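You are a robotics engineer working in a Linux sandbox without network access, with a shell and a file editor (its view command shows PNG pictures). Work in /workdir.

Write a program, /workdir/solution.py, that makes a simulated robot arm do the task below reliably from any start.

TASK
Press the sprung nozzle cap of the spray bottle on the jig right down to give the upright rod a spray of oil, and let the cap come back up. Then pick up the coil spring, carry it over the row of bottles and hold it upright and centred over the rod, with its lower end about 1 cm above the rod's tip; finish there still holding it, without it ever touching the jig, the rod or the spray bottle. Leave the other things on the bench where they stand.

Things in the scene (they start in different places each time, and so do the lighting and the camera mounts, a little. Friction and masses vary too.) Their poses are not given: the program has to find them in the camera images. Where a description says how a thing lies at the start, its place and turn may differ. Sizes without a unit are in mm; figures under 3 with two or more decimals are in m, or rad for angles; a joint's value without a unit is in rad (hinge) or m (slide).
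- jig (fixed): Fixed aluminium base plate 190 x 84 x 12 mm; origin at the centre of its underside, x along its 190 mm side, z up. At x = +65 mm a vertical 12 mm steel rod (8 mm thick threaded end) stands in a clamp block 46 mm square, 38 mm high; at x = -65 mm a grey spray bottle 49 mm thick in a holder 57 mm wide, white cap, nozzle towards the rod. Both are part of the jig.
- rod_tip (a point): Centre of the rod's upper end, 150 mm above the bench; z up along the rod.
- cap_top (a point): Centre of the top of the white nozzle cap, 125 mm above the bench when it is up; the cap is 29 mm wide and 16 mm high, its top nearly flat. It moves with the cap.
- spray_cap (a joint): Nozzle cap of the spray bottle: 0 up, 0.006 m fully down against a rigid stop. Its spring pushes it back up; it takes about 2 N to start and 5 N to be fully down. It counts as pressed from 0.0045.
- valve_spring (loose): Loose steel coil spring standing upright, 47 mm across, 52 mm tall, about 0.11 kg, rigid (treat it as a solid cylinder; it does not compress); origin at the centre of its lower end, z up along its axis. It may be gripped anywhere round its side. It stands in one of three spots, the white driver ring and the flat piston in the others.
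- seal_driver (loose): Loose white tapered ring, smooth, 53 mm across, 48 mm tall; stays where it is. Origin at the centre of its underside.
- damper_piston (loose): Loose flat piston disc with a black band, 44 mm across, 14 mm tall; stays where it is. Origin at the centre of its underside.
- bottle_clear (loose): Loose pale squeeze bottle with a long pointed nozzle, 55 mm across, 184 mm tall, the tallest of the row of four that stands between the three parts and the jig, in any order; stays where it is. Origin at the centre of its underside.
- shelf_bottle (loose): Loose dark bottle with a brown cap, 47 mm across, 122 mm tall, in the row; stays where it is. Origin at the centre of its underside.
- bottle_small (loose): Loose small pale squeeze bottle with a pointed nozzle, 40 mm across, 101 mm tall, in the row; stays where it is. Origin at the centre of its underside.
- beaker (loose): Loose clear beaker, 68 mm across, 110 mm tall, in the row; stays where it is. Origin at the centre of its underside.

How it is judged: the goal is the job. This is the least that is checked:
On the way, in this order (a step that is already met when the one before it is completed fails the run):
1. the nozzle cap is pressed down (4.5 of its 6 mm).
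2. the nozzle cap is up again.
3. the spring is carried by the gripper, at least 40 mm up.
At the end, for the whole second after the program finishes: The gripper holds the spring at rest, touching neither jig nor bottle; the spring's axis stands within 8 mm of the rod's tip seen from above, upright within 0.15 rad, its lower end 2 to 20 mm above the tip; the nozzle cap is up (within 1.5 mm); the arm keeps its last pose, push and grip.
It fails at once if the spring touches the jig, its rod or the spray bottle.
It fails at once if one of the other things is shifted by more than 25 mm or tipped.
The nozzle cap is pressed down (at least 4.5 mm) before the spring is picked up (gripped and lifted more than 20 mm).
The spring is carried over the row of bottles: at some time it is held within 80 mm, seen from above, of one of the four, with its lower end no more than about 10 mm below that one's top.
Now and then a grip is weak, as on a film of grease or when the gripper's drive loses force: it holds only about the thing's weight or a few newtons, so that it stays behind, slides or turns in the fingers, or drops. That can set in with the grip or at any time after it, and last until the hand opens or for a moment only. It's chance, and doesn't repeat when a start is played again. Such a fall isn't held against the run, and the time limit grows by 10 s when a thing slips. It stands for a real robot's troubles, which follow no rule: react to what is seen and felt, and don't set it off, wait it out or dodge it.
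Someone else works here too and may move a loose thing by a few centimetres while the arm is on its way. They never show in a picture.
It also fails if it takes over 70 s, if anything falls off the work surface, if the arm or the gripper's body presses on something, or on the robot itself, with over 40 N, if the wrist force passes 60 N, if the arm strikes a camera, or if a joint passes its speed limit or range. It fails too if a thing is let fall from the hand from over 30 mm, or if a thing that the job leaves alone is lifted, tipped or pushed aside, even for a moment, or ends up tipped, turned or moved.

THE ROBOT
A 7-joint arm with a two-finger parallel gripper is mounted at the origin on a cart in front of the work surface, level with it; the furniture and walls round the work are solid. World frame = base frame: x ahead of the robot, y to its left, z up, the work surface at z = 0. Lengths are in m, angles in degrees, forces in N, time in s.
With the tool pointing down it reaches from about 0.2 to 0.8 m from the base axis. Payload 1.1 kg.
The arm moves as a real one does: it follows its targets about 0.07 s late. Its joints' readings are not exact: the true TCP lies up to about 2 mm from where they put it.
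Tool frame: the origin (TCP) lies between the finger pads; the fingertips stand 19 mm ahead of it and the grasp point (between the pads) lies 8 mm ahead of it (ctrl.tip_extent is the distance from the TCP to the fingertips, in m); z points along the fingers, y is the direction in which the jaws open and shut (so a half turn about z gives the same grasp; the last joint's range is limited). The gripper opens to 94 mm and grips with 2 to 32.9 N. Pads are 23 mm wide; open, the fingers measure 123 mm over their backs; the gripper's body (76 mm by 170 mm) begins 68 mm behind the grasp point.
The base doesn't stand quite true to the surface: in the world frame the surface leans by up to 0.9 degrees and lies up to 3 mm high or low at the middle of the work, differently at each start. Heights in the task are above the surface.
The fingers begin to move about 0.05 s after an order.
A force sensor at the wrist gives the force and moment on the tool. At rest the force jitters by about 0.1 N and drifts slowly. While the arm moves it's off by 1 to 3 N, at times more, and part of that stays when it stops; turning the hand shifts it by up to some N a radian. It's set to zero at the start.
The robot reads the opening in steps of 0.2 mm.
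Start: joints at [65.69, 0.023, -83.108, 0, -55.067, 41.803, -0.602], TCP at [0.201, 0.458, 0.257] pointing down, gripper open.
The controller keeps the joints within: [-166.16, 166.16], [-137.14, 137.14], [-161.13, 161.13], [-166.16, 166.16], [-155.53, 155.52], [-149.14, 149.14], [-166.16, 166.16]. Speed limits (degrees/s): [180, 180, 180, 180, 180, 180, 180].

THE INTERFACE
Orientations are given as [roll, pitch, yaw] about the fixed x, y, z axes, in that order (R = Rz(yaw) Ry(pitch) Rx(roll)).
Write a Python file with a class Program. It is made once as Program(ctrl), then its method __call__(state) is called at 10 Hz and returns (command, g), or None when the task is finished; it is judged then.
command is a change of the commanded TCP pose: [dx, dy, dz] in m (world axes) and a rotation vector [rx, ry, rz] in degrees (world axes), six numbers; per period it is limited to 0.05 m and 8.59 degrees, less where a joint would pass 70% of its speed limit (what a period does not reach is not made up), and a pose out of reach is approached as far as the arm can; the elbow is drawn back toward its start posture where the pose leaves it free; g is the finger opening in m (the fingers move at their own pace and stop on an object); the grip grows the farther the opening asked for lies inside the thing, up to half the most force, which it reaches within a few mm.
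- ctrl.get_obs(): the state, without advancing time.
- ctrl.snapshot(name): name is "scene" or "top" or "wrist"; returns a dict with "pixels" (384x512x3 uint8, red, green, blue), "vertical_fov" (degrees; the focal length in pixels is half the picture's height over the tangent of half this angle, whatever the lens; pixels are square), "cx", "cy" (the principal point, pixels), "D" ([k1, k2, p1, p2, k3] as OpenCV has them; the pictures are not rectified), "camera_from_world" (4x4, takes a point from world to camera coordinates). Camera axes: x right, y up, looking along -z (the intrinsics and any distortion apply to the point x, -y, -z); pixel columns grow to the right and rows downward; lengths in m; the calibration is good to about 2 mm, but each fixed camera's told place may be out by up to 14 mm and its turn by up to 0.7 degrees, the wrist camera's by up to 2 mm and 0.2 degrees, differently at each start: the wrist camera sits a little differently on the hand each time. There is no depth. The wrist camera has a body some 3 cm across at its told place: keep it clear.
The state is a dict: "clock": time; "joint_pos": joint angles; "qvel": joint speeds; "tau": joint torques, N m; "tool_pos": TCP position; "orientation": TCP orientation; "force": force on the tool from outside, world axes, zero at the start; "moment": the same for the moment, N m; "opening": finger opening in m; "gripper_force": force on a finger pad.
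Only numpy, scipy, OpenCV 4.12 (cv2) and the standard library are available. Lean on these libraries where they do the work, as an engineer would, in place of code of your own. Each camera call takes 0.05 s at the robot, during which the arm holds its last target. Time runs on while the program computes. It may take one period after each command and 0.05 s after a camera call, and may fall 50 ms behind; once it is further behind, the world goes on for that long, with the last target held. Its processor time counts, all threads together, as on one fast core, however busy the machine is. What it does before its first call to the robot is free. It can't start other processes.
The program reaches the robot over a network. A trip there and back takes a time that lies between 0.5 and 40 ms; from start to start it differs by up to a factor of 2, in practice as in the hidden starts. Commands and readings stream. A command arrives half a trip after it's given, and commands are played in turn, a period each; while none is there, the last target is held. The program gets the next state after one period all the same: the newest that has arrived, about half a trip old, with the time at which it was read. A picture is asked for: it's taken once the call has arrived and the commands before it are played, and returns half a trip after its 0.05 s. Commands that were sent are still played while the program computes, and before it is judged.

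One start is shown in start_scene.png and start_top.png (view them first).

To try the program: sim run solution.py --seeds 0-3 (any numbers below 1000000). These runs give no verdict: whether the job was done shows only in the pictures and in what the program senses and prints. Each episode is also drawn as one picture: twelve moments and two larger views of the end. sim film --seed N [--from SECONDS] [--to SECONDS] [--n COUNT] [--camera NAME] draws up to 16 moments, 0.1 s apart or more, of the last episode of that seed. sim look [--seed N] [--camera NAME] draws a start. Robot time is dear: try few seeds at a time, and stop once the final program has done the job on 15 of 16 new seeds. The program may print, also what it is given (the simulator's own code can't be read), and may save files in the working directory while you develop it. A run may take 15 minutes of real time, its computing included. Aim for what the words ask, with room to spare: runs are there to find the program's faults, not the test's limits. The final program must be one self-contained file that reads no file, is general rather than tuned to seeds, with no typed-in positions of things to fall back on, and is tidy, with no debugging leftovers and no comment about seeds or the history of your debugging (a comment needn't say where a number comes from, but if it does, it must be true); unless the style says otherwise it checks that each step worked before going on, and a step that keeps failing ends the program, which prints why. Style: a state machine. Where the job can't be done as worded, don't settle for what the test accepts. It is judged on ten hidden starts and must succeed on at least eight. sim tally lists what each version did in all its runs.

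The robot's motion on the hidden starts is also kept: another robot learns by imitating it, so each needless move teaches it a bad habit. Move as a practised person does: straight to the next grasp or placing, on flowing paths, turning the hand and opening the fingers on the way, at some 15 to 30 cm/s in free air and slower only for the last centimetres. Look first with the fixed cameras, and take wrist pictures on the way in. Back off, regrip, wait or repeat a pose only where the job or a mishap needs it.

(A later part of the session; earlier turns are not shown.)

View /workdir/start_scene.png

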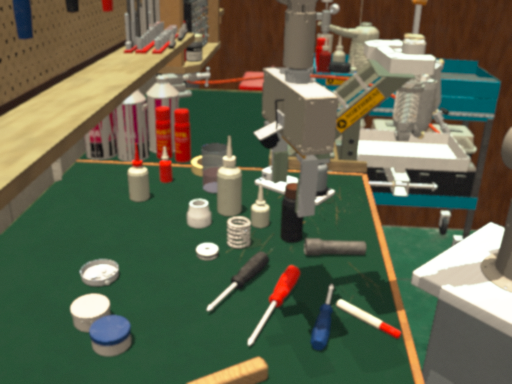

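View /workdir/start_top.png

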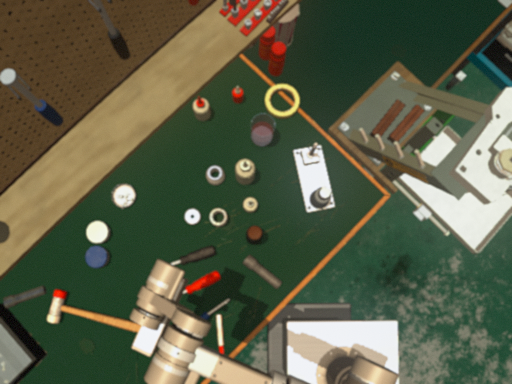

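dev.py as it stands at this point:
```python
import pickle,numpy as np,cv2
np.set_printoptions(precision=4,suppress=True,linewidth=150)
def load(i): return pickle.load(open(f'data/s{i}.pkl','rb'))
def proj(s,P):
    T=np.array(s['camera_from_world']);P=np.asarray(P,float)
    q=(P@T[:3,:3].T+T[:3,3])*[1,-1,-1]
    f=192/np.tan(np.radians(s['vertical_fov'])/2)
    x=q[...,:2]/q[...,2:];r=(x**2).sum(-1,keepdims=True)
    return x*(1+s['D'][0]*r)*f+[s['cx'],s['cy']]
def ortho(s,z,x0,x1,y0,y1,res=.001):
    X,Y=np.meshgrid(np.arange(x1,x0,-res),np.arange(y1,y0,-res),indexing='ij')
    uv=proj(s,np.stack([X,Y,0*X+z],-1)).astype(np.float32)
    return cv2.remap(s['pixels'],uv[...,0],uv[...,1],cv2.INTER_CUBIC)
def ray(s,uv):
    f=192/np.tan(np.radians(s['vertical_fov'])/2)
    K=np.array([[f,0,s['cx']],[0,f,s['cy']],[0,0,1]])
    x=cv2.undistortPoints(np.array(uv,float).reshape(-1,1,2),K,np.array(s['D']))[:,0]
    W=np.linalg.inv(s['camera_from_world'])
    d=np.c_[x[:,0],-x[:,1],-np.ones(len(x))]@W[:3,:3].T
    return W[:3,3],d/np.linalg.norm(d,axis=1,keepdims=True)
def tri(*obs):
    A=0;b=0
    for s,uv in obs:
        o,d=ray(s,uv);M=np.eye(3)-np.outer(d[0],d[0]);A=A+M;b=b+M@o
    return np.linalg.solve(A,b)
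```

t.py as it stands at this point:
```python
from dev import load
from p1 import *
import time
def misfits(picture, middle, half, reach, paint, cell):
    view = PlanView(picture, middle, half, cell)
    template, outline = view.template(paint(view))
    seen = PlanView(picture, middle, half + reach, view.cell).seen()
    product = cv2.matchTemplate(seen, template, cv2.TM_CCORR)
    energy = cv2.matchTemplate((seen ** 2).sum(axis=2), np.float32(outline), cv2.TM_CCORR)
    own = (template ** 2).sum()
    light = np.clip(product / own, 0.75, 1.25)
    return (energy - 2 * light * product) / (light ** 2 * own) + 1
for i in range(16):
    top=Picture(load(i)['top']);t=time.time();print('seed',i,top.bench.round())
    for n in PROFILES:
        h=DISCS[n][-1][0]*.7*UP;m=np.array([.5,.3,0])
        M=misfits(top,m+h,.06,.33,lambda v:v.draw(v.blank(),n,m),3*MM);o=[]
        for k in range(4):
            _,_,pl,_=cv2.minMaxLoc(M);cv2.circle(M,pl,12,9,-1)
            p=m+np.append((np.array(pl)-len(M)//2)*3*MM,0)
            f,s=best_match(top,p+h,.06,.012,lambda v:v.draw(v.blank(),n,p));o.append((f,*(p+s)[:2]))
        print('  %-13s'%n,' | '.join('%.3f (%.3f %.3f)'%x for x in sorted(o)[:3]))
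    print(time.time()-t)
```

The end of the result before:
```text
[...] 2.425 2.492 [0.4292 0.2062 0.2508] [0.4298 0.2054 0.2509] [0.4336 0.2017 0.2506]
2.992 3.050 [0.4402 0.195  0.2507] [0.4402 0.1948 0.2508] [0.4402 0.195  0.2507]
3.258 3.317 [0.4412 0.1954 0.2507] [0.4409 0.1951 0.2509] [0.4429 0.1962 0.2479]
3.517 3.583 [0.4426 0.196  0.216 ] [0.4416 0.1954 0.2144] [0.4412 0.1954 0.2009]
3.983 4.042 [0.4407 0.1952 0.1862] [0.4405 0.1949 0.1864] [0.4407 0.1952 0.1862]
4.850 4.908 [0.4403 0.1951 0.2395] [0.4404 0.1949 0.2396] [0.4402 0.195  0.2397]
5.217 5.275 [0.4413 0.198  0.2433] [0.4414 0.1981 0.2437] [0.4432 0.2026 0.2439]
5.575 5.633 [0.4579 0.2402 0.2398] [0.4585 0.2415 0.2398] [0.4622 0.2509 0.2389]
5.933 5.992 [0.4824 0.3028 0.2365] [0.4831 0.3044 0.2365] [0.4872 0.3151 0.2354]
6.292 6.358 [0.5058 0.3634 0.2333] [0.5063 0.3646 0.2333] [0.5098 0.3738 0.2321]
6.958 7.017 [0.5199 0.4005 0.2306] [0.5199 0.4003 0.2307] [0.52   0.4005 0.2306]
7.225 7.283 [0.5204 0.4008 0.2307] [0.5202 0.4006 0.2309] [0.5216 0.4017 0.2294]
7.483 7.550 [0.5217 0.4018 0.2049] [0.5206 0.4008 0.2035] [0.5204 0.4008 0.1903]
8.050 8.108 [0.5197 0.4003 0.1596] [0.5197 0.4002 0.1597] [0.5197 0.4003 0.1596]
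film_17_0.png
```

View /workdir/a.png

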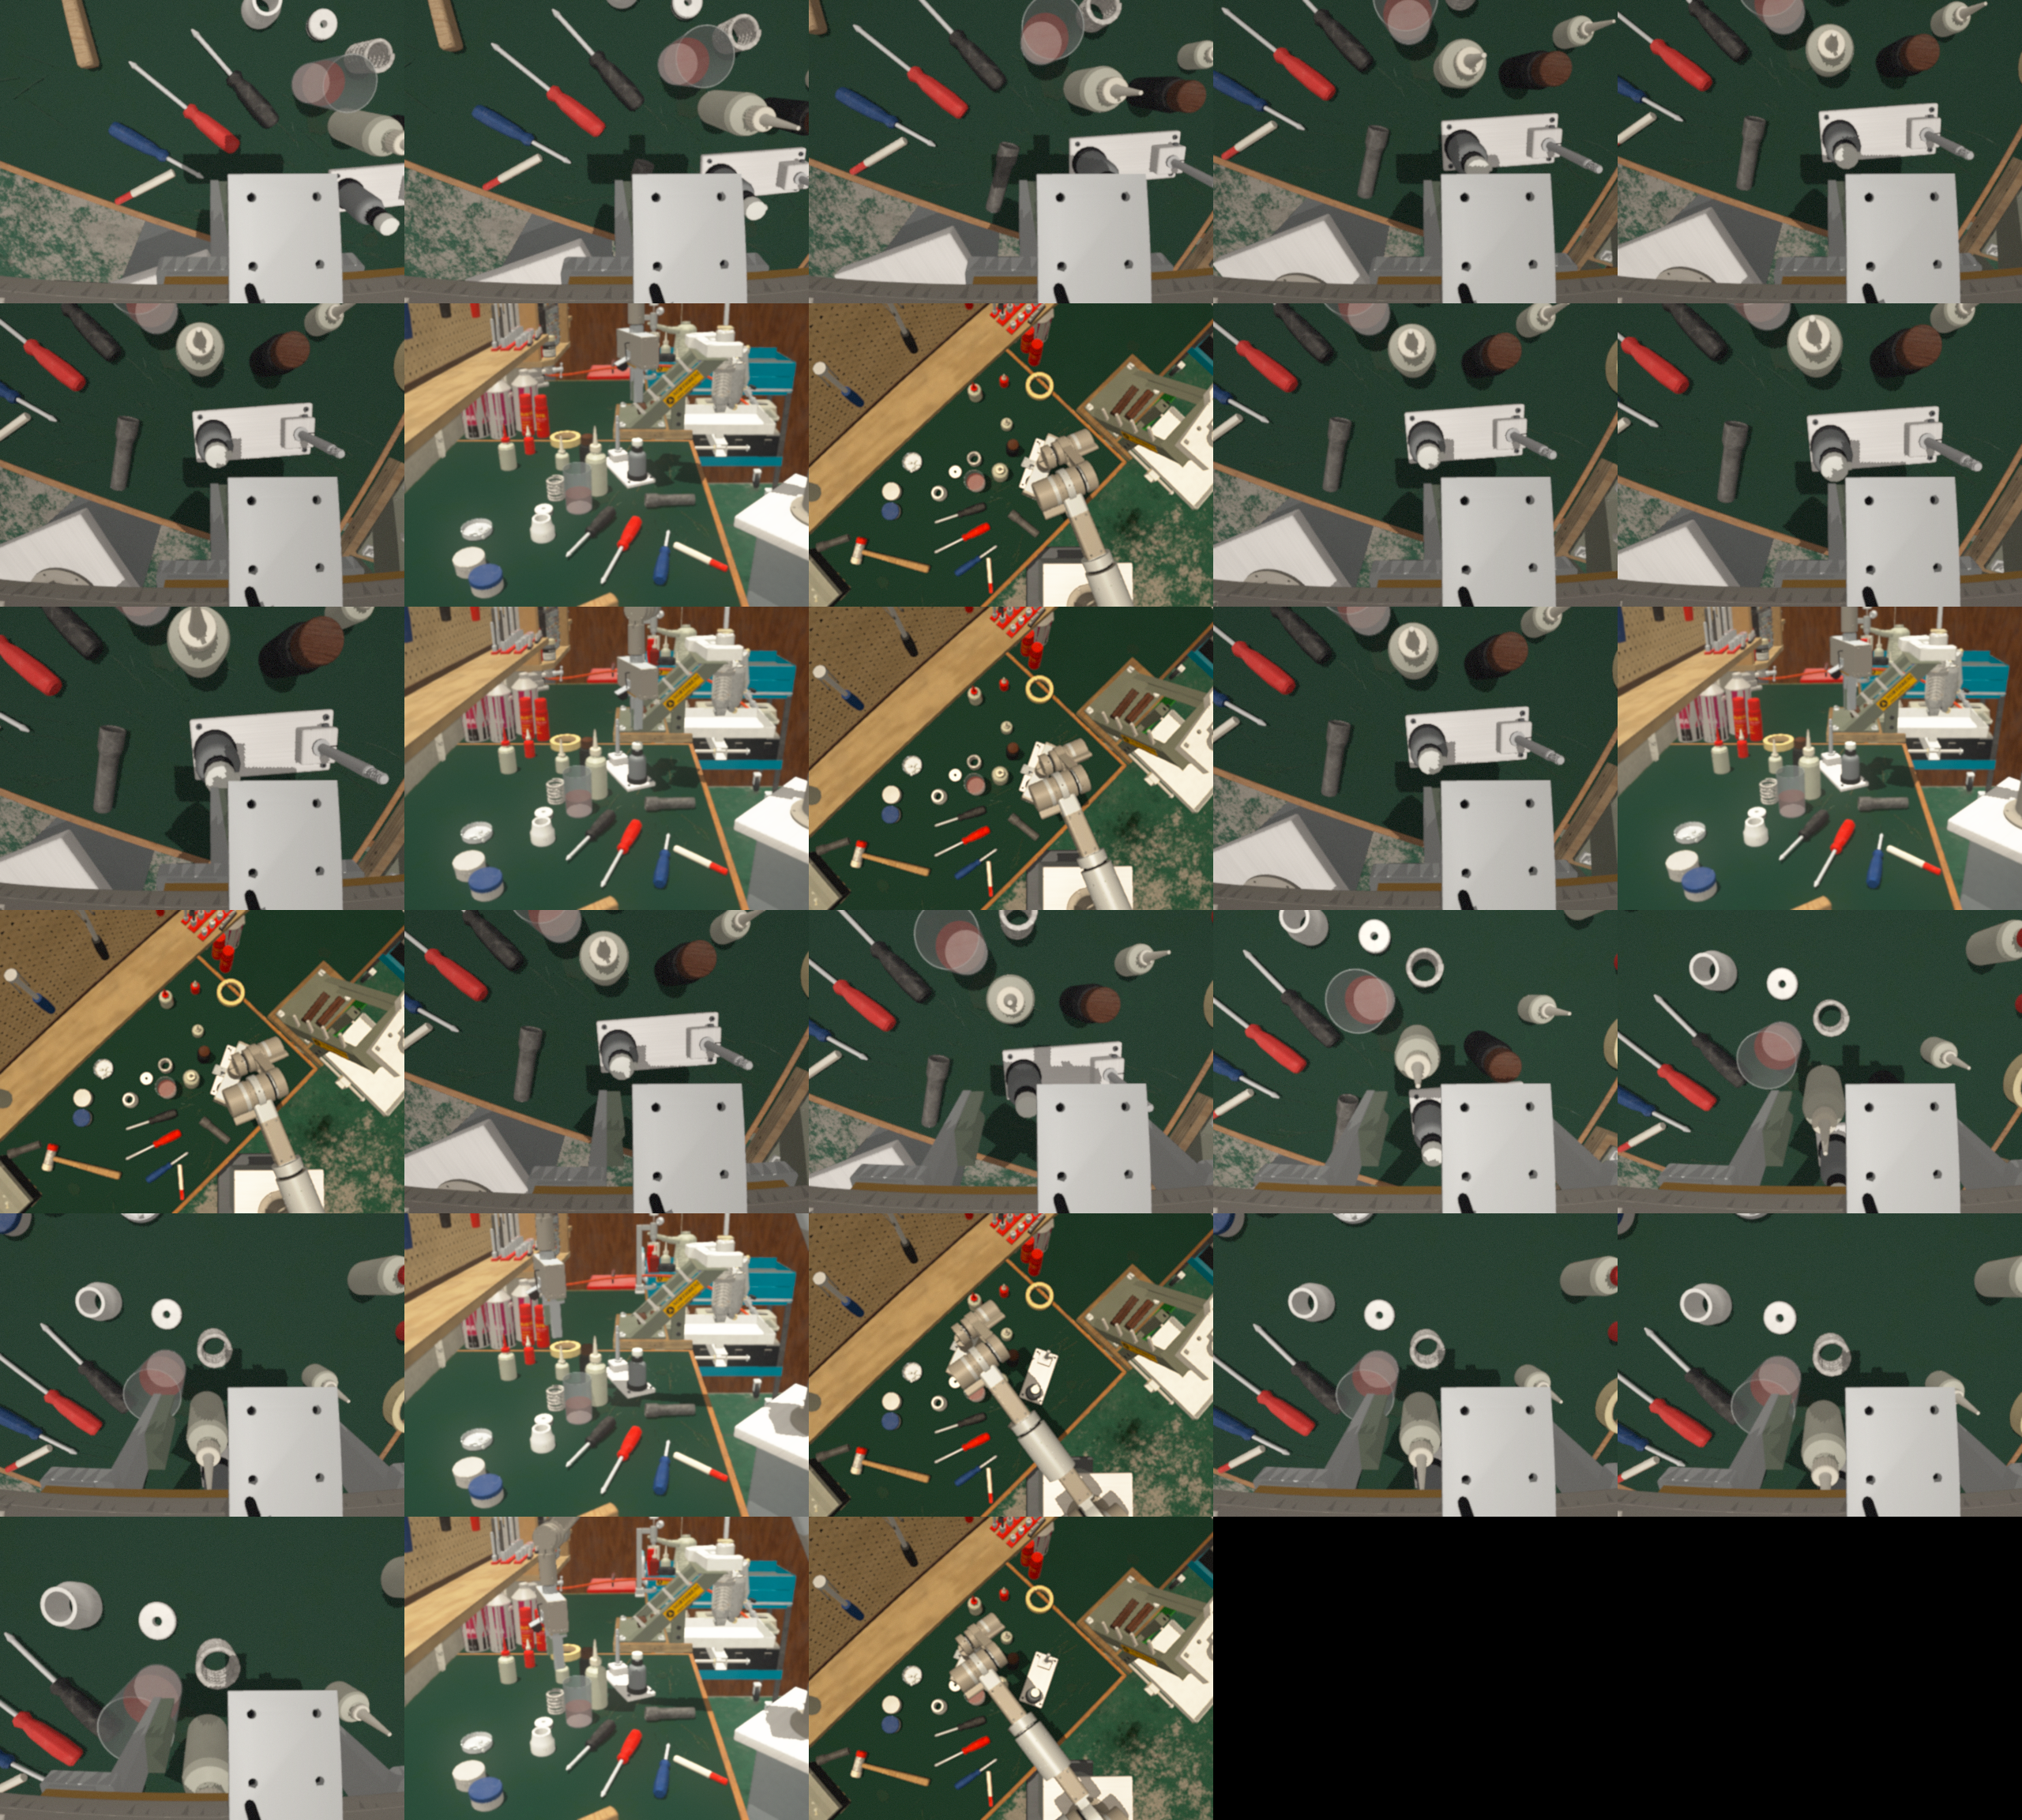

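```bash
cd /workdir; python3 -c "
from dev import *
L,S=pickle.load(open('data/fly0.pkl','rb'))
z=lambda a,y,x,h=130,w=260:cv2.resize(a['pixels'][y:y+h,x:x+w,::-1],None,fx=4,fy=4,interpolation=cv2.INTER_CUBIC)
cv2.imwrite('a.png',np.vstack([np.hstack([z(L[8],105,225),z(L[13],115,235)]),np.hstack([z(L[22],70,130),z(L[28],110,130)]),np.hstack([z(L[28],220,30),z(L[8],215,170)])]))
"
```

View /workdir/a.png

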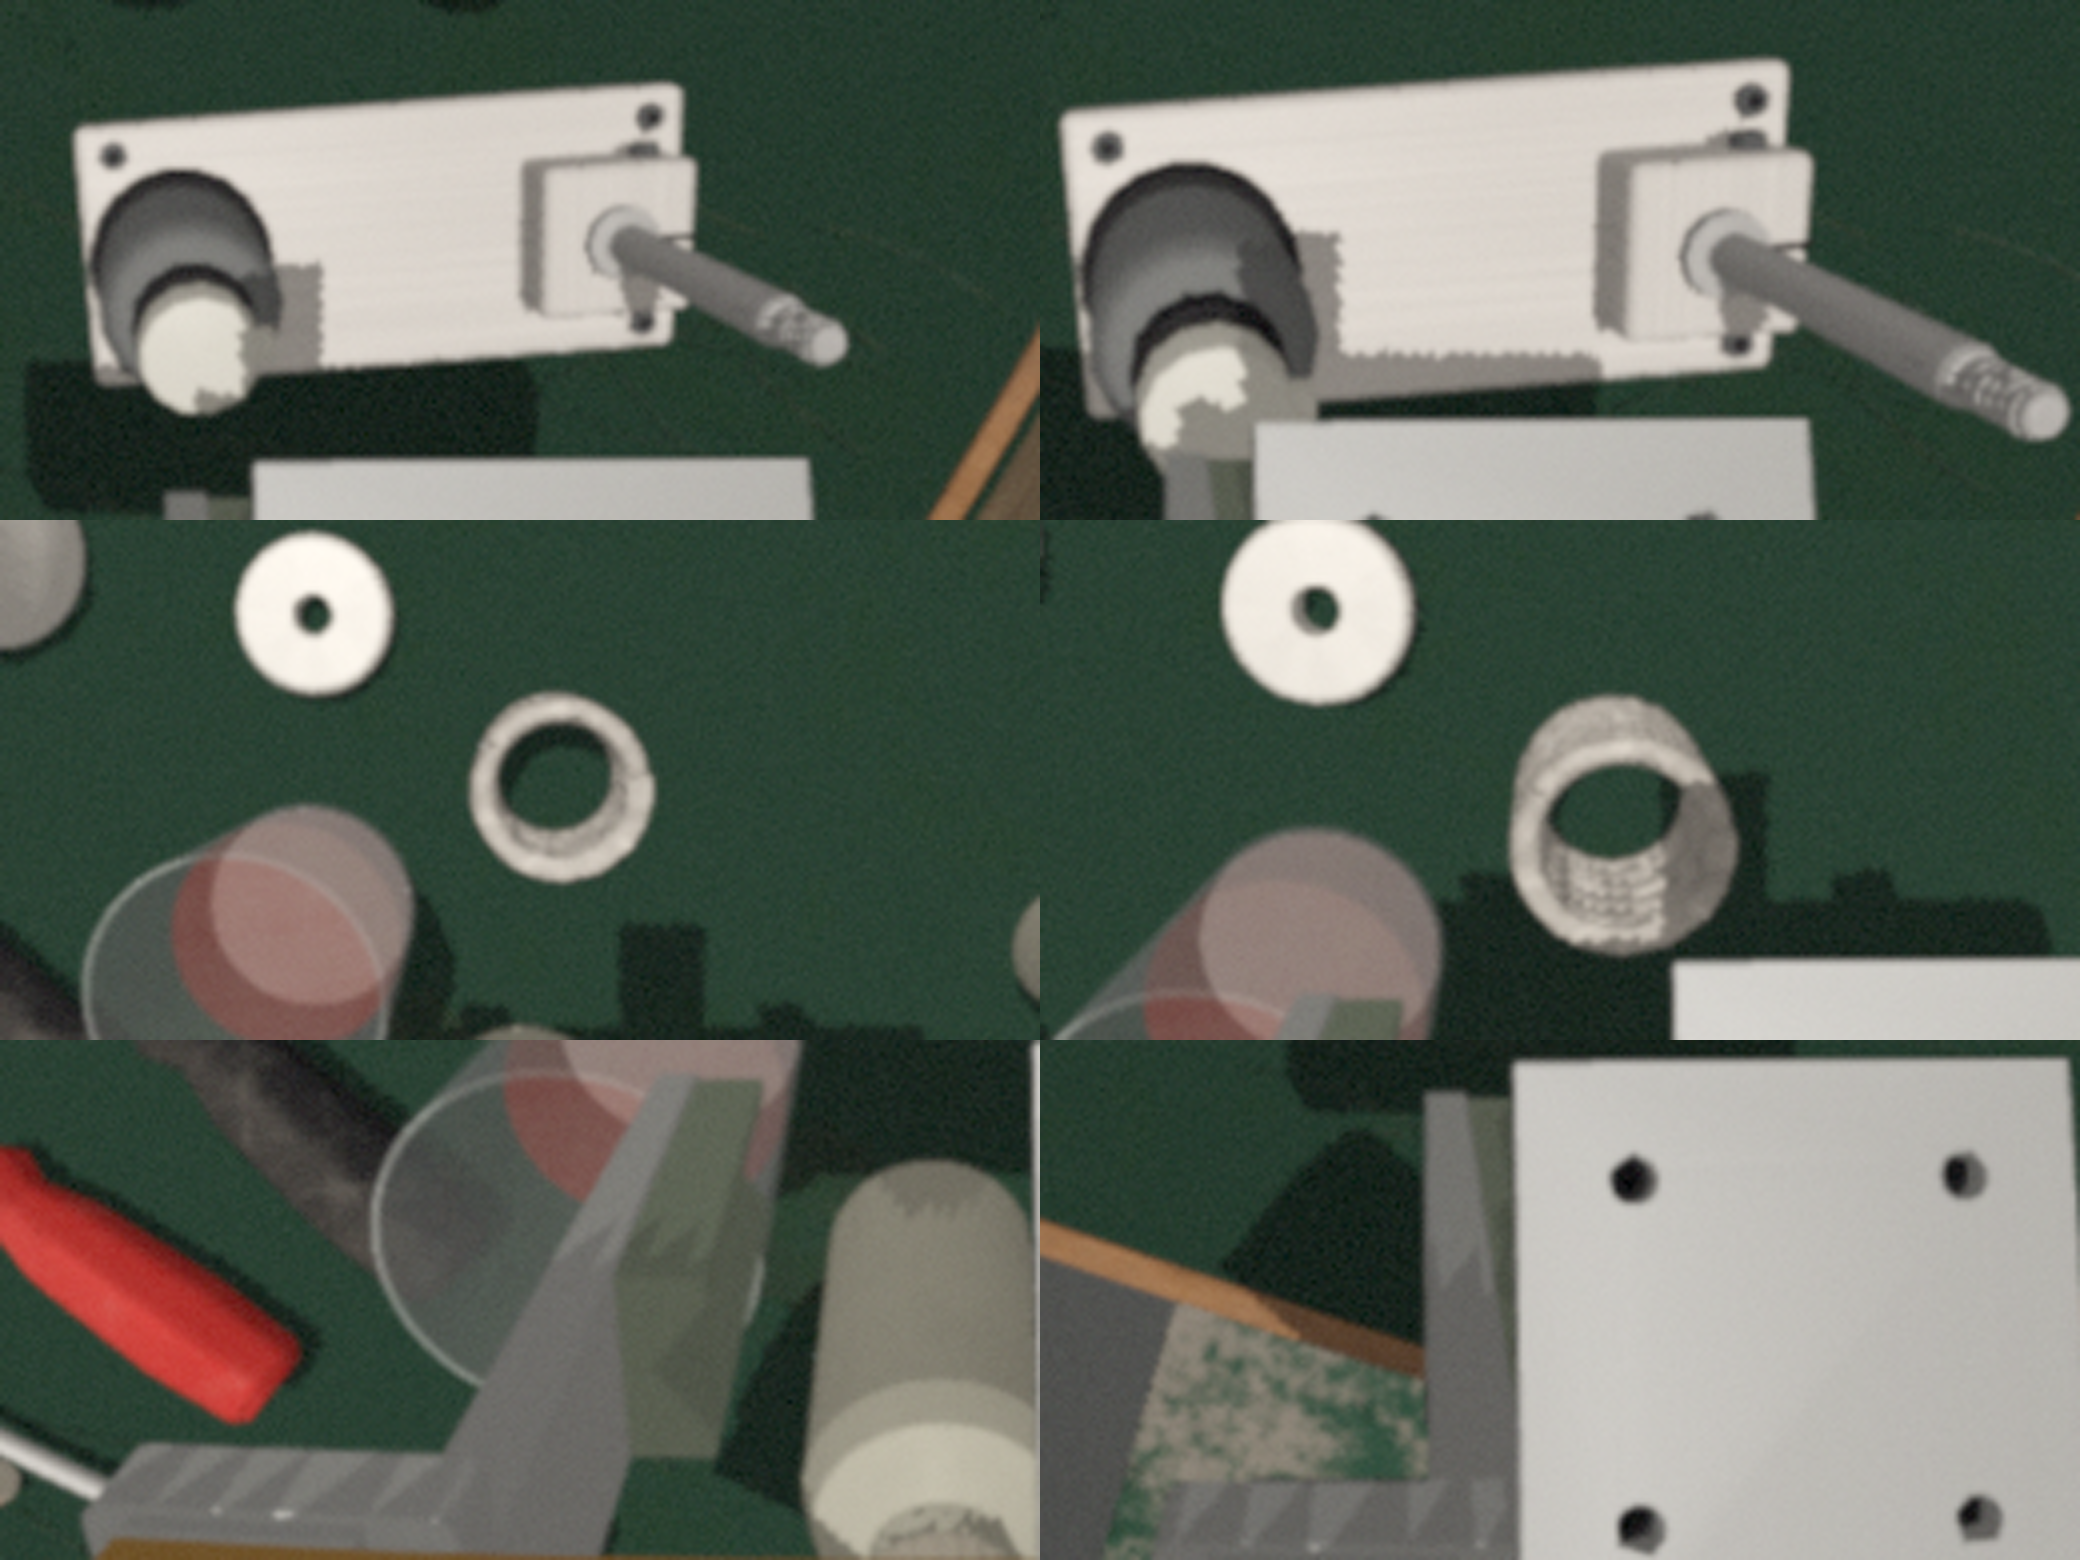

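```bash
cd /workdir; cat > p1.py <<'E'
"""Oil the rod with the spray bottle, then hold the coil spring over the rod's tip.

The top camera gives the layout, wrist pictures taken on the way refine it, and a state
machine (class Program) does the job, checking each step by sight or by feel.

Lengths are in m and angles in rad unless said otherwise. A "frame" is a 4x4 transform. A hand
"pose" is (x, y, z, heading, lean): the TCP, the compass direction of the hand's camera side,
and how far the hand leans to that side about the axis along which the jaws shut.
"""
from collections import Counter

import cv2
import numpy as np
from scipy.ndimage import map_coordinates
from scipy.optimize import least_squares, linear_sum_assignment
from scipy.spatial.transform import Rotation

cv2.setNumThreads(1)
MM, DEG = 1e-3, np.pi / 180
UP = np.array([0.0, 0.0, 1.0])
norm = np.linalg.norm


class Failure(Exception):
    """The job cannot go on; the message says why."""


# ---------------------------------------------------------------- geometry

def frame(place, turn=(0, 0, 0)):
    result = np.eye(4)
    result[:3, :3], result[:3, 3] = Rotation.from_rotvec(turn).as_matrix(), place
    return result


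def apply(transform, points):
    return points @ transform[:3, :3].T + transform[:3, 3]


def compass(count):
    """Evenly spread horizontal unit vectors."""
    angle = np.arange(count) * 2 * np.pi / count
    return np.c_[np.cos(angle), np.sin(angle), np.zeros(count)]


def cylinder(radius, heights, count=28):
    return np.vstack([compass(count) * radius + height * UP for height in heights])


def corners(low, high):
    return np.stack(np.meshgrid(*zip(low, high)), axis=-1).reshape(-1, 3)


def ease(share):
    share = np.clip(share, 0, 1)
    return share * share * (3 - 2 * share)


def wrap(angle):
    return (angle + np.pi) % (2 * np.pi) - np.pi


# ---------------------------------------------------------------- the things

SPRING_R, SPRING_H = 23.5 * MM, 52 * MM
CAP_TOP, CAP_TRAVEL = np.array([-65, 0, 125]) * MM, 6 * MM
ROD_TIP = np.array([65, 0, 150]) * MM
PLATE = corners((-95, -42, 0), (95, 42, 12)) * MM
BLOCK = corners((42, -23, 12), (88, 23, 38)) * MM

# Convex solids, by their vertices, whose outlines are fitted to the wrist pictures.
SPRING_SOLIDS = [np.vstack([cylinder(23.5, (3, 49)), cylinder(21.5, (0, 52))]) * MM]
JIG_SOLIDS = [PLATE, ROD_TIP + cylinder(6, (-112, -20)) * MM, ROD_TIP + cylinder(4, (-20, 0)) * MM]

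WHITE, SHADE, STEEL = (240, 232, 218), (180, 168, 152), (225, 210, 188)
CREAM, BUFF, GREY = (210, 195, 150), (135, 124, 92), (105, 100, 92)
BLACK, BROWN = (26, 22, 18), (100, 52, 30)
PINK, WINE, GLASS = (140, 105, 96), (105, 74, 66), (60, 72, 58)

# Solids of revolution, bottom to top: (height, radius, bore radius, colour from there up), in mm.
PROFILES = {
    "spring": [(0, 23.5, 16.5, (150, 140, 122)), (48, 23.5, 16.5, STEEL), (52, 23.5, 16.5, STEEL)],
    "driver": [(0, 26.5, 14, SHADE), (22, 26.5, 14, SHADE), (48, 20, 14, WHITE)],
    "piston": [(0, 22, 5, GREY), (14, 22, 5, WHITE)],
    "tall bottle": [(0, 27.5, 0, BUFF), (92, 27.5, 0, CREAM), (104, 19, 0, CREAM), (106, 15, 0, BUFF),
                    (128, 15, 0, CREAM), (129, 7, 0, BUFF), (184, 3, 0, CREAM)],
    "small bottle": [(0, 20, 0, BUFF), (38, 20, 0, CREAM), (45, 11, 0, BUFF), (52, 11, 0, CREAM),
                     (53, 6, 0, BUFF), (101, 2, 0, CREAM)],
    "dark bottle": [(0, 23.5, 0, BLACK), (92, 23.5, 0, BLACK), (102, 18, 0, (60, 32, 20)),
                    (122, 18, 0, BROWN)],
    "beaker": [(0, 31, 0, PINK), (2, 31, 28, WINE), (45, 32, 29, GLASS), (110, 34, 31, GLASS)],
    "sprayer": [(12, 28.5, 0, BLACK), (24, 24.5, 0, GREY), (85, 24.5, 0, GREY), (96, 15, 0, BLACK),
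                (109, 14.5, 0, WHITE), (125, 14.5, 0, WHITE)],
    "rod": [(38, 6, 0, GREY), (150, 6, 0, SHADE)],
}
ROW = ("tall bottle", "small bottle", "dark bottle", "beaker")
LOOSE = ("spring", "driver", "piston") + ROW
ON_JIG = {"sprayer": CAP_TOP * [1, 1, 0], "rod": ROD_TIP * [1, 1, 0]}
HEIGHT = {name: profile[-1][0] * MM for name, profile in PROFILES.items()}


def slices(profile, step):
    """A profile cut into discs at most `step` mm apart: (height, radius, bore, colour) each."""
    discs = []
    for low, high in zip(profile, profile[1:]):
        count = int(np.ceil((high[0] - low[0]) / step))
        discs += [(*row, low[3]) for row in np.linspace(low[:3], high[:3], count, endpoint=False) * MM]
    return discs + [(*np.multiply(profile[-1][:3], MM), profile[-1][3])]


DISCS = {name: slices(profile, 4) for name, profile in PROFILES.items()}
DISCS["beaker"].reverse()  # its floor and contents show through the glass


# ---------------------------------------------------------------- seeing

CIRCLE = compass(24)[:, :2]
MARGIN = cv2.getStructuringElement(cv2.MORPH_ELLIPSE, (7, 7))
MAX_MISFIT = 0.4


class Picture:
    """A rectified picture with its calibration; `clear` marks the pixels that can be trusted."""

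    def __init__(self, shot):
        pixels = np.float32(shot["pixels"])
        focal = len(pixels) / 2 / np.tan(shot["vertical_fov"] * DEG / 2)
        lens = np.array([[focal, 0, shot["cx"]], [0, focal, shot["cy"]], [0, 0, 1]])
        self.pixels = cv2.undistort(pixels, lens, np.asarray(shot["D"], float))
        self.clear = np.ones(pixels.shape[:2], np.uint8)
        self.camera = np.linalg.inv(shot["camera_from_world"])
        self.matrix = lens @ np.diag([1, -1, -1]) @ np.asarray(shot["camera_from_world"])[:3]
        sample = pixels[::6, ::6].reshape(-1, 3)
        green = sample[:, 1] > 1.15 * np.maximum(sample[:, 0], sample[:, 2])
        self.bench = np.median(sample[green] if green.any() else sample, axis=0)
        # Red in excess of the bench's hue: zero on the bench, whether lit or shaded.
        self.excess = self.pixels[..., 0] - self.pixels[..., 1] * self.bench[0] / self.bench[1]

    def project(self, points):
        image = apply(self.matrix, points)
        return image[:, :2] / np.maximum(image[:, 2:], 0.01)

    def hide(self, solid):
        """Distrust the pixels on and just round a convex solid."""
        hull = cv2.convexHull(np.int32(self.project(solid)))
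        cv2.fillConvexPoly(self.clear, hull, 0)
        cv2.polylines(self.clear, [hull], True, 0, 5)

    def contrast(self, colours):
        """How colours differ from the bench, compressed so that shadows matter little."""
        light = np.clip(colours @ self.bench / (self.bench @ self.bench), 0.4, 1.2)
        rest = colours - light[..., None] * self.bench
        return np.float32(rest / (norm(rest, axis=-1, keepdims=True) + 150))


class PlanView:
    """A square of a picture, projected onto a level plane, where level circles stay circles."""

    def __init__(self, picture, middle, half, cell=2 * MM):
        self.picture, self.middle, self.cell = picture, np.asarray(middle, float), cell
        self.half = int(half / cell)
        self.size = (2 * self.half + 1,) * 2
        self.canvas = np.zeros((*self.size, 3), np.uint8)

    def warp(self, image):
        x, y = self.middle[:2] - self.half * self.cell
        to_world = np.array([[self.cell, 0, x], [0, self.cell, y], [0, 0, self.middle[2]], [0, 0, 1]])
        return cv2.warpPerspective(image, self.picture.matrix @ to_world, self.size,
                                   flags=cv2.INTER_LINEAR | cv2.WARP_INVERSE_MAP)

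    def locate(self, points):
        """Cell coordinates of world points, and cells per metre at their height."""
        eye = self.picture.camera[:3, 3]
        scale = (eye[2] - self.middle[2]) / np.maximum(eye[2] - points[:, 2:], 0.03)
        cells = (eye[:2] + (points[:, :2] - eye[:2]) * scale - self.middle[:2]) / self.cell + self.half
        return cells, scale[:, 0] / self.cell

    def draw_solid(self, solid, colour):
        cv2.fillConvexPoly(self.canvas, cv2.convexHull(np.int32(self.locate(solid)[0] * 16)), colour, shift=4)

    def draw(self, name, where):
        """Paint a thing as the camera would see it."""
        if name == "jig":
            self.draw_solid(apply(where, PLATE), WHITE)
            self.draw_solid(apply(where, BLOCK), WHITE)
            for part, foot in ON_JIG.items():
                self.draw(part, frame(apply(where, foot)))
            return
        cells, scales = self.locate(where[:3, 3] + np.outer([disc[0] for disc in DISCS[name]], UP))
        for (_, radius, bore, colour), cell, scale in zip(DISCS[name], cells, scales):
            rims = [np.int32((cell + CIRCLE * (r * scale + trim)) * 16)
                    for r, trim in ((radius, -0.5), (bore, 0.5)) if r]
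            cv2.fillPoly(self.canvas, rims, colour, shift=4)


def matches(picture, name, where, reach, others=(), count=1, cell=2 * MM):
    """Slide a drawing of a thing up to `reach` from `where`; the best fits as (misfit, frame).

    What the hand or the `others` (name, frame) may hide is left out of the comparison.
    """
    height, half = (0.012, 0.14) if name == "jig" else (0.6 * HEIGHT[name], 0.07)
    middle = apply(where, height * UP)
    model, view = PlanView(picture, middle, half, cell), PlanView(picture, middle, half + reach, cell)
    model.draw(name, where)
    painted = model.canvas.any(axis=2)
    template = cv2.GaussianBlur(picture.contrast(model.canvas) * painted[..., None], (0, 0), 1.0)
    power = (template ** 2).sum(axis=2)
    for other in others:
        view.draw(*other)
    valid = np.float32(view.warp(picture.clear) > cv2.dilate(np.uint8(view.canvas.any(axis=2)), MARGIN))
    seen = picture.contrast(view.warp(picture.pixels)) * valid[..., None]

    def slide(image, kernel):
        return cv2.matchTemplate(image, kernel, cv2.TM_CCORR)

    expected = slide(valid, power)
    found = slide((seen ** 2).sum(axis=2), cv2.dilate(np.float32(painted), MARGIN))
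    share = expected / power.sum()
    misfit = 1 + (found - 2 * slide(seen, template)) / np.maximum(expected, 1e-3) + 0.15 * (1 - share)
    misfit[share < 0.4] = 9
    best = []
    for _ in range(count):
        value, _, place, _ = cv2.minMaxLoc(misfit)
        cv2.circle(misfit, place, int(0.035 / cell), 9, -1)
        best.append((value, frame([*(np.array(place) - len(misfit) // 2) * cell, 0]) @ where))
    return best


def find_jig(top):
    """The jig's frame: the plate-sized blob within the arm's reach that looks most like it."""
    view = PlanView(top, (0.4, 0, 0.012), 0.8, 4 * MM)
    contours, _ = cv2.findContours(np.uint8(view.warp(top.excess) > 55), cv2.RETR_LIST, cv2.CHAIN_APPROX_SIMPLE)
    options = []
    for contour in contours:
        middle, sides, angle = cv2.minAreaRect(contour)
        if abs(np.sort(sides) * view.cell - np.ptp(PLATE, axis=0)[1::-1]).max() < 0.035:
            place = [*(np.array(middle) - view.half) * view.cell + view.middle[:2], 0]
            yaw = (angle + 90 * (sides[1] > sides[0])) * DEG
            for turn in (yaw, yaw + np.pi):
                options += matches(top, "jig", frame(place, turn * UP), 0.02)
    misfit, jig = min(options, key=lambda option: option[0], default=(9, None))
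    if misfit > MAX_MISFIT:
        raise Failure("the jig is not in the top picture")
    return jig


def find_loose(top, jig):
    """Frames of the loose things, which stand on the side of the jig that the camera looks at."""
    eye, gaze = top.camera[:3, 3], top.camera[:3, 2]
    middle = frame(eye - gaze * eye[2] / gaze[2])
    spots, options = [], {}
    for row, name in enumerate(LOOSE):
        for _, rough in matches(top, name, middle, 0.32, [("jig", jig)], count=4, cell=4 * MM):
            misfit, where = matches(top, name, rough, 0.014)[0]
            near = [i for i, spot in enumerate(spots) if norm(spot - where[:3, 3]) < 0.03]
            if not near:
                near = [len(spots)]
                spots.append(where[:3, 3])
            options.setdefault((row, near[0]), (misfit, where))
    cost = np.full((len(LOOSE), len(spots) + len(LOOSE)), 9.0)
    for key, (misfit, _) in options.items():
        cost[key] = misfit
    things = {}
    for key in zip(*linear_sum_assignment(cost)):
        if cost[key] > 1.5 * MAX_MISFIT:
            raise Failure(f"the {LOOSE[key[0]]} is not in the top picture")
        things[LOOSE[key[0]]] = options[key][1]
    return things


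class Outline:
    """Points of a model's outline and where a picture shows them bordering on the bench."""

    def __init__(self, picture, solids, where, reach):
        points, normals = [], []
        for solid in solids:
            image = picture.project(apply(where, solid))
            hull = cv2.convexHull(np.float32(image), returnPoints=False)[:, 0]
            hull = np.append(hull, hull[0])
            sides = np.diff(image[hull], axis=0)
            ends = np.append(0, np.cumsum(norm(sides, axis=1)))
            marks = np.linspace(0, ends[-1], min(int(ends[-1] / 3), 200) + 2)[1:-1]
            points.append(np.column_stack([np.interp(marks, ends, axis) for axis in solid[hull].T]))
            side = sides[np.searchsorted(ends, marks) - 1]
            normals.append(side[:, ::-1] * [1, -1] / norm(side, axis=1, keepdims=True))
        points, normals = np.vstack(points), np.vstack(normals)
        image = picture.project(apply(where, points))
        steps = np.arange(-reach - 3, reach + 4)
        rays = (image[:, None] + steps[:, None] * normals[:, None]).transpose(2, 0, 1)[::-1]
        level = map_coordinates(picture.excess, rays, order=1)
        clear = map_coordinates(picture.clear, rays, order=0)
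        inside, outside = level[:, :-6], level[:, 6:]
        border = (inside > 22) & (abs(outside) < 6 + 0.08 * inside) & (clear[:, :-6] & clear[:, 6:] > 0)
        fall = (level[:, 2:-4] - level[:, 4:-2]) * border
        rows = np.flatnonzero(fall.max(axis=1) > 9)
        around = fall[rows].argmax(axis=1)[:, None] + np.arange(1, 5)
        weight = np.maximum(level[rows[:, None], around] - level[rows[:, None], around + 1], 1e-3)
        offset = np.average(steps[around] + 0.5, axis=1, weights=weight)
        self.picture, self.points, self.normals = picture, points[rows], normals[rows]
        self.edges = image[rows] + offset[:, None] * self.normals

    def errors(self, where):
        """Distances, in pixels, from the edges seen to the model placed at `where`."""
        return ((self.picture.project(apply(where, self.points)) - self.edges) * self.normals).sum(axis=1)

    def support(self, where):
        return int((abs(self.errors(where)) < 1.5).sum())


def fit_outline(picture, solids, guess, spread, earlier=()):
    """Fit a model to a picture and to `earlier` outlines of it; gives its frame and new outline.

    `spread` is how far off `guess` may be along and about its own three axes.
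    """
    change, where = np.zeros(6), guess
    for reach in (9, 5, 3):
        outline = Outline(picture, solids, where, reach)

        def errors(trial):
            placed = guess @ frame(*np.split(trial * spread, 2))
            return np.concatenate([trial] + [each.errors(placed) for each in (*earlier, outline)])

        change = least_squares(errors, change, loss="cauchy", f_scale=reach / 3, max_nfev=8).x
        where = guess @ frame(*np.split(change * spread, 2))
    return where, outline
E
cat > t.py <<'E'
from dev import load,pickle
from p1 import *
import time
for i in range(16):
    t=time.time();top=Picture(load(i)['top']);j=find_jig(top);T=find_loose(top,j);t=time.time()-t
    print(i,'%.2f'%t,j[:2,3].round(3),round(np.arctan2(j[1,0],j[0,0])/DEG),'%.2f %.2f'%(matches(top,'jig',j,.01)[0][0],matches(top,'jig',j@frame([0,0,0],np.pi*UP),.01)[0][0]),' '.join('%s(%.2f %.2f)%.2f'%(n[:3],*w[:2,3],matches(top,n,w,.004)[0][0]) for n,w in T.items()), 'dish %.2f'%matches(top,'tall bottle',frame([.5,.62,0]),.03)[0][0])
top=Picture(load(0)['top']);j=find_jig(top);T=find_loose(top,j)
L,S=pickle.load(open('data/fly0.pkl','rb'));E=[];ES=[]
for k,a in enumerate(L):
    if a['name']!='wrist':continue
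    t=time.time();p=Picture(a);p.clear[210:]=0;t1=time.time()
    m,w=matches(p,'jig',j,.04,T.items(),cell=3*MM)[0]
    if m<.4:
        sp=np.array([5*MM,5*MM,5*MM,.3*DEG,.3*DEG,2*DEG])
        w1,o=fit_outline(p,JIG_SOLIDS,w,sp);t2=time.time();w2,o2=fit_outline(p,JIG_SOLIDS,w,sp,E);E.append(o2)
        print(k,'jig %.2f'%m,apply(w1,ROD_TIP),apply(w1,CAP_TOP),o.support(w1),len(o.points),'%.2f %.2f'%(np.median(o.errors(w1)),np.median(o2.errors(w2))),apply(w2,ROD_TIP),'%.3f %.3f'%(t1-t,t2-t1))
    t=time.time();M={n:matches(p,n,T[n],.05,[(x,y) for x,y in {**T,'jig':j}.items() if x!=n])[0] for n in T}
    print('    ',k,'%.3f'%(time.time()-t),' '.join('%s %.2f %s'%(n[:3],m,((w-T[n])[:2,3]*1000).round()) for n,(m,w) in M.items() if m<.7))
    m,w=M['spring']
    if m<.4:
        sp=np.array([5*MM,5*MM,5*MM,0,0,0]);w1,o=fit_outline(p,SPRING_SOLIDS,w,sp);w2,o2=fit_outline(p,SPRING_SOLIDS,w,sp,ES);ES.append(o2)
        print(k,'SPRING',w1[:3,3],o.support(w1),len(o.points),w2[:3,3],np.median(o2.errors(w2)).round(2),np.std(o2.errors(w2)).round(2))
E
OMP_NUM_THREADS=1 python3 t.py
```

```text
0 0.21 [0.504 0.174] -20 0.03 0.11 spr(0.53 0.41)0.08 dri(0.41 0.54)0.06 pis(0.48 0.48)0.09 tal(0.48 0.32)0.03 sma(0.66 0.29)0.04 dar(0.56 0.27)0.03 bea(0.44 0.40)0.08 dish 0.22
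1 0.28 [0.55  0.224] 18 0.03 0.13 spr(0.55 0.41)0.08 dri(0.49 0.46)0.05 pis(0.40 0.43)0.13 tal(0.68 0.32)0.04 sma(0.55 0.33)0.03 dar(0.36 0.23)0.04 bea(0.45 0.31)0.09 dish 0.22
2 0.28 [0.561 0.077] -17 0.03 0.13 spr(0.62 0.34)0.09 dri(0.52 0.50)0.05 pis(0.48 0.38)0.12 tal(0.71 0.29)0.08 sma(0.43 0.24)0.06 dar(0.65 0.23)0.05 bea(0.53 0.23)0.07 dish 0.24
3 0.28 [0.506 0.043] 4 0.02 0.11 spr(0.55 0.42)0.07 dri(0.49 0.48)0.04 pis(0.47 0.37)0.12 tal(0.64 0.28)0.03 sma(0.55 0.24)0.02 dar(0.42 0.26)0.04 bea(0.36 0.16)0.08 dish 0.22
4 0.34 [0.519 0.072] -17 0.03 0.13 spr(0.48 0.44)0.09 dri(0.54 0.37)0.04 pis(0.47 0.52)0.06 tal(0.69 0.36)0.07 sma(0.52 0.28)0.04 dar(0.44 0.27)0.05 bea(0.64 0.28)0.06 dish 0.27
5 0.37 [0.601 0.126] -9 0.03 0.16 spr(0.57 0.41)0.08 dri(0.42 0.47)0.05 pis(0.51 0.50)0.07 tal(0.53 0.25)0.07 sma(0.38 0.22)0.06 dar(0.47 0.37)0.08 bea(0.64 0.28)0.06 dish 0.27
6 0.37 [0.565 0.154] -5 0.03 0.14 spr(0.55 0.27)0.09 dri(0.52 0.40)0.04 pis(0.50 0.49)0.05 tal(0.61 0.37)0.06 sma(0.49 0.32)0.04 dar(0.66 0.26)0.06 bea(0.42 0.27)0.05 dish 0.29
7 0.32 [0.529 0.221] -11 0.03 0.12 spr(0.44 0.47)0.07 dri(0.55 0.49)0.05 pis(0.57 0.41)0.10 tal(0.44 0.39)0.04 sma(0.68 0.30)0.04 dar(0.55 0.31)0.06 bea(0.40 0.14)0.05 dish 0.24
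8 0.28 [0.474 0.132] 11 0.03 0.12 spr(0.51 0.48)0.08 dri(0.57 0.35)0.05 pis(0.45 0.42)0.11 tal(0.65 0.25)0.06 sma(0.56 0.24)0.05 dar(0.39 0.29)0.08 bea(0.48 0.24)0.06 dish 0.25
9 0.32 [0.575 0.11 ] 11 0.03 0.14 spr(0.57 0.38)0.08 dri(0.42 0.29)0.04 pis(0.43 0.41)0.11 tal(0.59 0.26)0.07 sma(0.72 0.23)0.04 dar(0.51 0.28)0.06 bea(0.34 0.16)0.04 dish 0.23
10 0.31 [0.526 0.1  ] -14 0.02 0.12 spr(0.40 0.29)0.08 dri(0.52 0.52)0.04 pis(0.59 0.39)0.06 tal(0.49 0.23)0.03 sma(0.48 0.32)0.03 dar(0.69 0.29)0.04 bea(0.59 0.23)0.05 dish 0.18
11 0.26 [0.498 0.055] -18 0.03 0.13 spr(0.45 0.35)0.07 dri(0.43 0.52)0.05 pis(0.58 0.37)0.09 tal(0.39 0.29)0.03 sma(0.45 0.23)0.04 dar(0.68 0.23)0.04 bea(0.55 0.24)0.08 dish 0.22
12 0.33 [0.601 0.2  ] -13 0.03 0.15 spr(0.53 0.31)0.09 dri(0.46 0.40)0.04 pis(0.46 0.51)0.06 tal(0.71 0.30)0.09 sma(0.40 0.29)0.03 dar(0.34 0.19)0.04 bea(0.42 0.17)0.03 dish 0.22
13 0.28 [0.611 0.148] -10 0.03 0.13 spr(0.58 0.45)0.08 dri(0.51 0.51)0.03 pis(0.47 0.41)0.09 tal(0.48 0.28)0.02 sma(0.39 0.21)0.03 dar(0.72 0.29)0.05 bea(0.64 0.31)0.03 dish 0.20
14 0.25 [0.612 0.143] 15 0.03 0.13 spr(0.43 0.41)0.09 dri(0.40 0.33)0.07 pis(0.54 0.39)0.09 tal(0.59 0.26)0.03 sma(0.39 0.24)0.04 dar(0.53 0.31)0.04 bea(0.68 0.28)0.08 dish 0.20
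15 0.29 [0.556 0.096] -18 0.03 0.16 spr(0.42 0.47)0.06 dri(0.49 0.52)0.04 pis(0.58 0.39)0.07 tal(0.70 0.30)0.10 sma(0.58 0.25)0.04 dar(0.51 0.30)0.03 bea(0.42 0.29)0.04 dish 0.30
     0 0.069 dri 0.05 [-6. -4.] pis 0.03 [-4.  0.] tal 0.51 [-48.  36.] bea 0.24 [ 0. -4.]
     1 0.067 dri 0.04 [-6. -4.] pis 0.03 [-4.  0.] tal 0.48 [-46.  34.] bea 0.24 [ 0. -4.]
     2 0.066 dri 0.06 [-6. -4.] pis 0.02 [-4.  0.] tal 0.24 [-18.   8.] bea 0.29 [-2. -4.]
     3 0.067 spr 0.17 [-4. -2.] dri 0.12 [-8. -4.] pis 0.03 [-6.  0.] tal 0.13 [-2. -6.] bea 0.38 [-2. -2.]
3 SPRING [0.5111 0.4098 0.0187] 34 34 [0.5111 0.4098 0.0187] -0.04 0.28
     4 0.098 spr 0.14 [-6. -2.] pis 0.17 [-6. -2.] tal 0.10 [-4. -4.] bea 0.31 [-4. -2.]
4 SPRING [0.516  0.4078 0.0133] 40 44 [0.5176 0.4082 0.0105] 0.05 0.87
5 jig 0.10 [0.5616 0.152  0.1522] [0.4387 0.1944 0.1273] 69 69 0.02 0.02 [0.5616 0.152  0.1522] 0.008 0.047
     5 0.086 spr 0.31 [-2. -4.] tal 0.06 [-4. -4.] sma 0.16 [-4.  0.] dar 0.12 [-4. -2.] bea 0.16 [-6.  0.]
5 SPRING [0.5226 0.4074 0.0031] 23 23 [0.5203 0.4077 0.0078] -0.75 0.52
6 jig 0.07 [0.5606 0.1534 0.1533] [0.4377 0.1957 0.1284] 112 116 0.01 -0.05 [0.5615 0.1526 0.1539] 0.006 0.036
     6 0.100 tal 0.05 [-6. -2.] sma 0.06 [-2.  0.] dar 0.09 [-4.  0.] bea 0.11 [-6. -2.]
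7 jig 0.05 [0.5602 0.1529 0.1547] [0.4373 0.1956 0.1301] 152 170 0.03 -0.04 [0.5608 0.1527 0.1544] 0.007 0.043
     7 0.095 tal 0.05 [-6.  0.] sma 0.08 [-4.  2.] dar 0.09 [-6.  0.] bea 0.14 [-8.  0.]
8 jig 0.05 [0.56   0.153  0.1553] [0.4372 0.1958 0.1304] 153 169 0.04 -0.03 [0.5606 0.1527 0.1547] 0.008 0.045
     8 0.101 tal 0.05 [-8.  0.] sma 0.10 [-4.  2.] dar 0.09 [-6.  0.] bea 0.15 [-8.  0.]
11 jig 0.04 [0.56   0.153  0.1553] [0.4372 0.1957 0.1304] 153 169 0.04 -0.02 [0.5605 0.1527 0.1548] 0.008 0.045
     11 0.099 tal 0.05 [-8.  0.] sma 0.09 [-4.  2.] dar 0.09 [-6.  0.] bea 0.15 [-8.  0.]
12 jig 0.06 [0.5604 0.1533 0.1539] [0.4376 0.196  0.1293] 154 161 0.04 -0.04 [0.5606 0.1527 0.1546] 0.007 0.044
     12 0.097 tal 0.06 [-8.  0.] sma 0.15 [-2.  2.] dar 0.10 [-6.  0.] bea 0.29 [-10.  -4.]
13 jig 0.07 [0.5605 0.1539 0.1538] [0.4376 0.1964 0.129 ] 127 132 -0.00 -0.10 [0.5608 0.1527 0.1545] 0.007 0.041
     13 0.102 tal 0.07 [-8.  0.] dar 0.10 [-6.  0.] bea 0.70 [ -8. -16.]
16 jig 0.05 [0.5601 0.153  0.1549] [0.4373 0.1957 0.1301] 158 176 0.05 0.01 [0.5607 0.1527 0.1545] 0.008 0.045
     16 0.100 tal 0.05 [-8.  0.] sma 0.12 [-4.  2.] dar 0.09 [-6.  0.] bea 0.16 [-8.  0.]
19 jig 0.05 [0.5601 0.1529 0.1548] [0.4373 0.1956 0.13  ] 155 171 0.06 0.03 [0.5607 0.1527 0.1545] 0.007 0.042
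     19 0.098 tal 0.05 [-8.  0.] sma 0.10 [-4.  2.] dar 0.09 [-6.  0.] bea 0.15 [-8.  0.]
20 jig 0.13 [0.561  0.1545 0.1638] [0.4383 0.1975 0.1387] 69 76 -0.01 0.12 [0.5607 0.1527 0.1545] 0.007 0.043
     20 0.088 spr 0.19 [-8.  0.] tal 0.04 [-8. -2.] sma 0.06 [-4.  0.] dar 0.08 [-6.  0.] bea 0.26 [-8.  0.]
20 SPRING [0.5197 0.4078 0.002 ] 29 30 [0.5196 0.4076 0.0083] -0.65 0.64
     21 0.098 spr 0.11 [-8. -2.] dri 0.12 [-14.  -2.] pis 0.04 [-10.   2.] tal 0.07 [-8. -4.] sma 0.07 [-4.  0.] dar 0.11 [-6.  0.] bea 0.50 [-8. -2.]
21 SPRING [0.5195 0.4074 0.0096] 52 52 [0.5196 0.4076 0.0085] -0.04 0.36
     22 0.101 spr 0.12 [-10.  -2.] dri 0.06 [-14.  -2.] pis 0.03 [-10.   0.] sma 0.08 [-6. -2.] bea 0.34 [-8. -2.]
22 SPRING [0.5195 0.408  0.0129] 48 48 [0.5195 0.4075 0.0088] -0.23 0.28
     23 0.099 spr 0.10 [-10.  -2.] dri 0.06 [-14.  -4.] pis 0.04 [-10.   0.] sma 0.13 [-6.  0.] bea 0.16 [-8.  0.]
23 SPRING [0.5198 0.4095 0.0156] 50 50 [0.5195 0.4076 0.009 ] -0.3 0.42
     26 0.097 spr 0.10 [-10.  -4.] dri 0.06 [-14.  -4.] pis 0.04 [-10.   0.] sma 0.13 [-6.  0.] bea 0.16 [-8.  0.]
26 SPRING [0.5198 0.4095 0.0155] 49 49 [0.5194 0.4076 0.0091] -0.27 0.41
     27 0.101 spr 0.11 [-10.  -2.] dri 0.07 [-14.  -4.] pis 0.04 [-10.   0.] sma 0.61 [-16.  16.] bea 0.17 [-8.  0.]
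27 SPRING [0.5198 0.4096 0.0147] 54 54 [0.5194 0.4077 0.0091] -0.22 0.5
     28 0.099 spr 0.13 [-10.  -2.] dri 0.08 [-16.  -2.] pis 0.04 [-12.   0.] bea 0.36 [-4.  4.]
28 SPRING [0.5199 0.4096 0.0119] 47 47 [0.5195 0.4077 0.0091] -0.64 0.66
```

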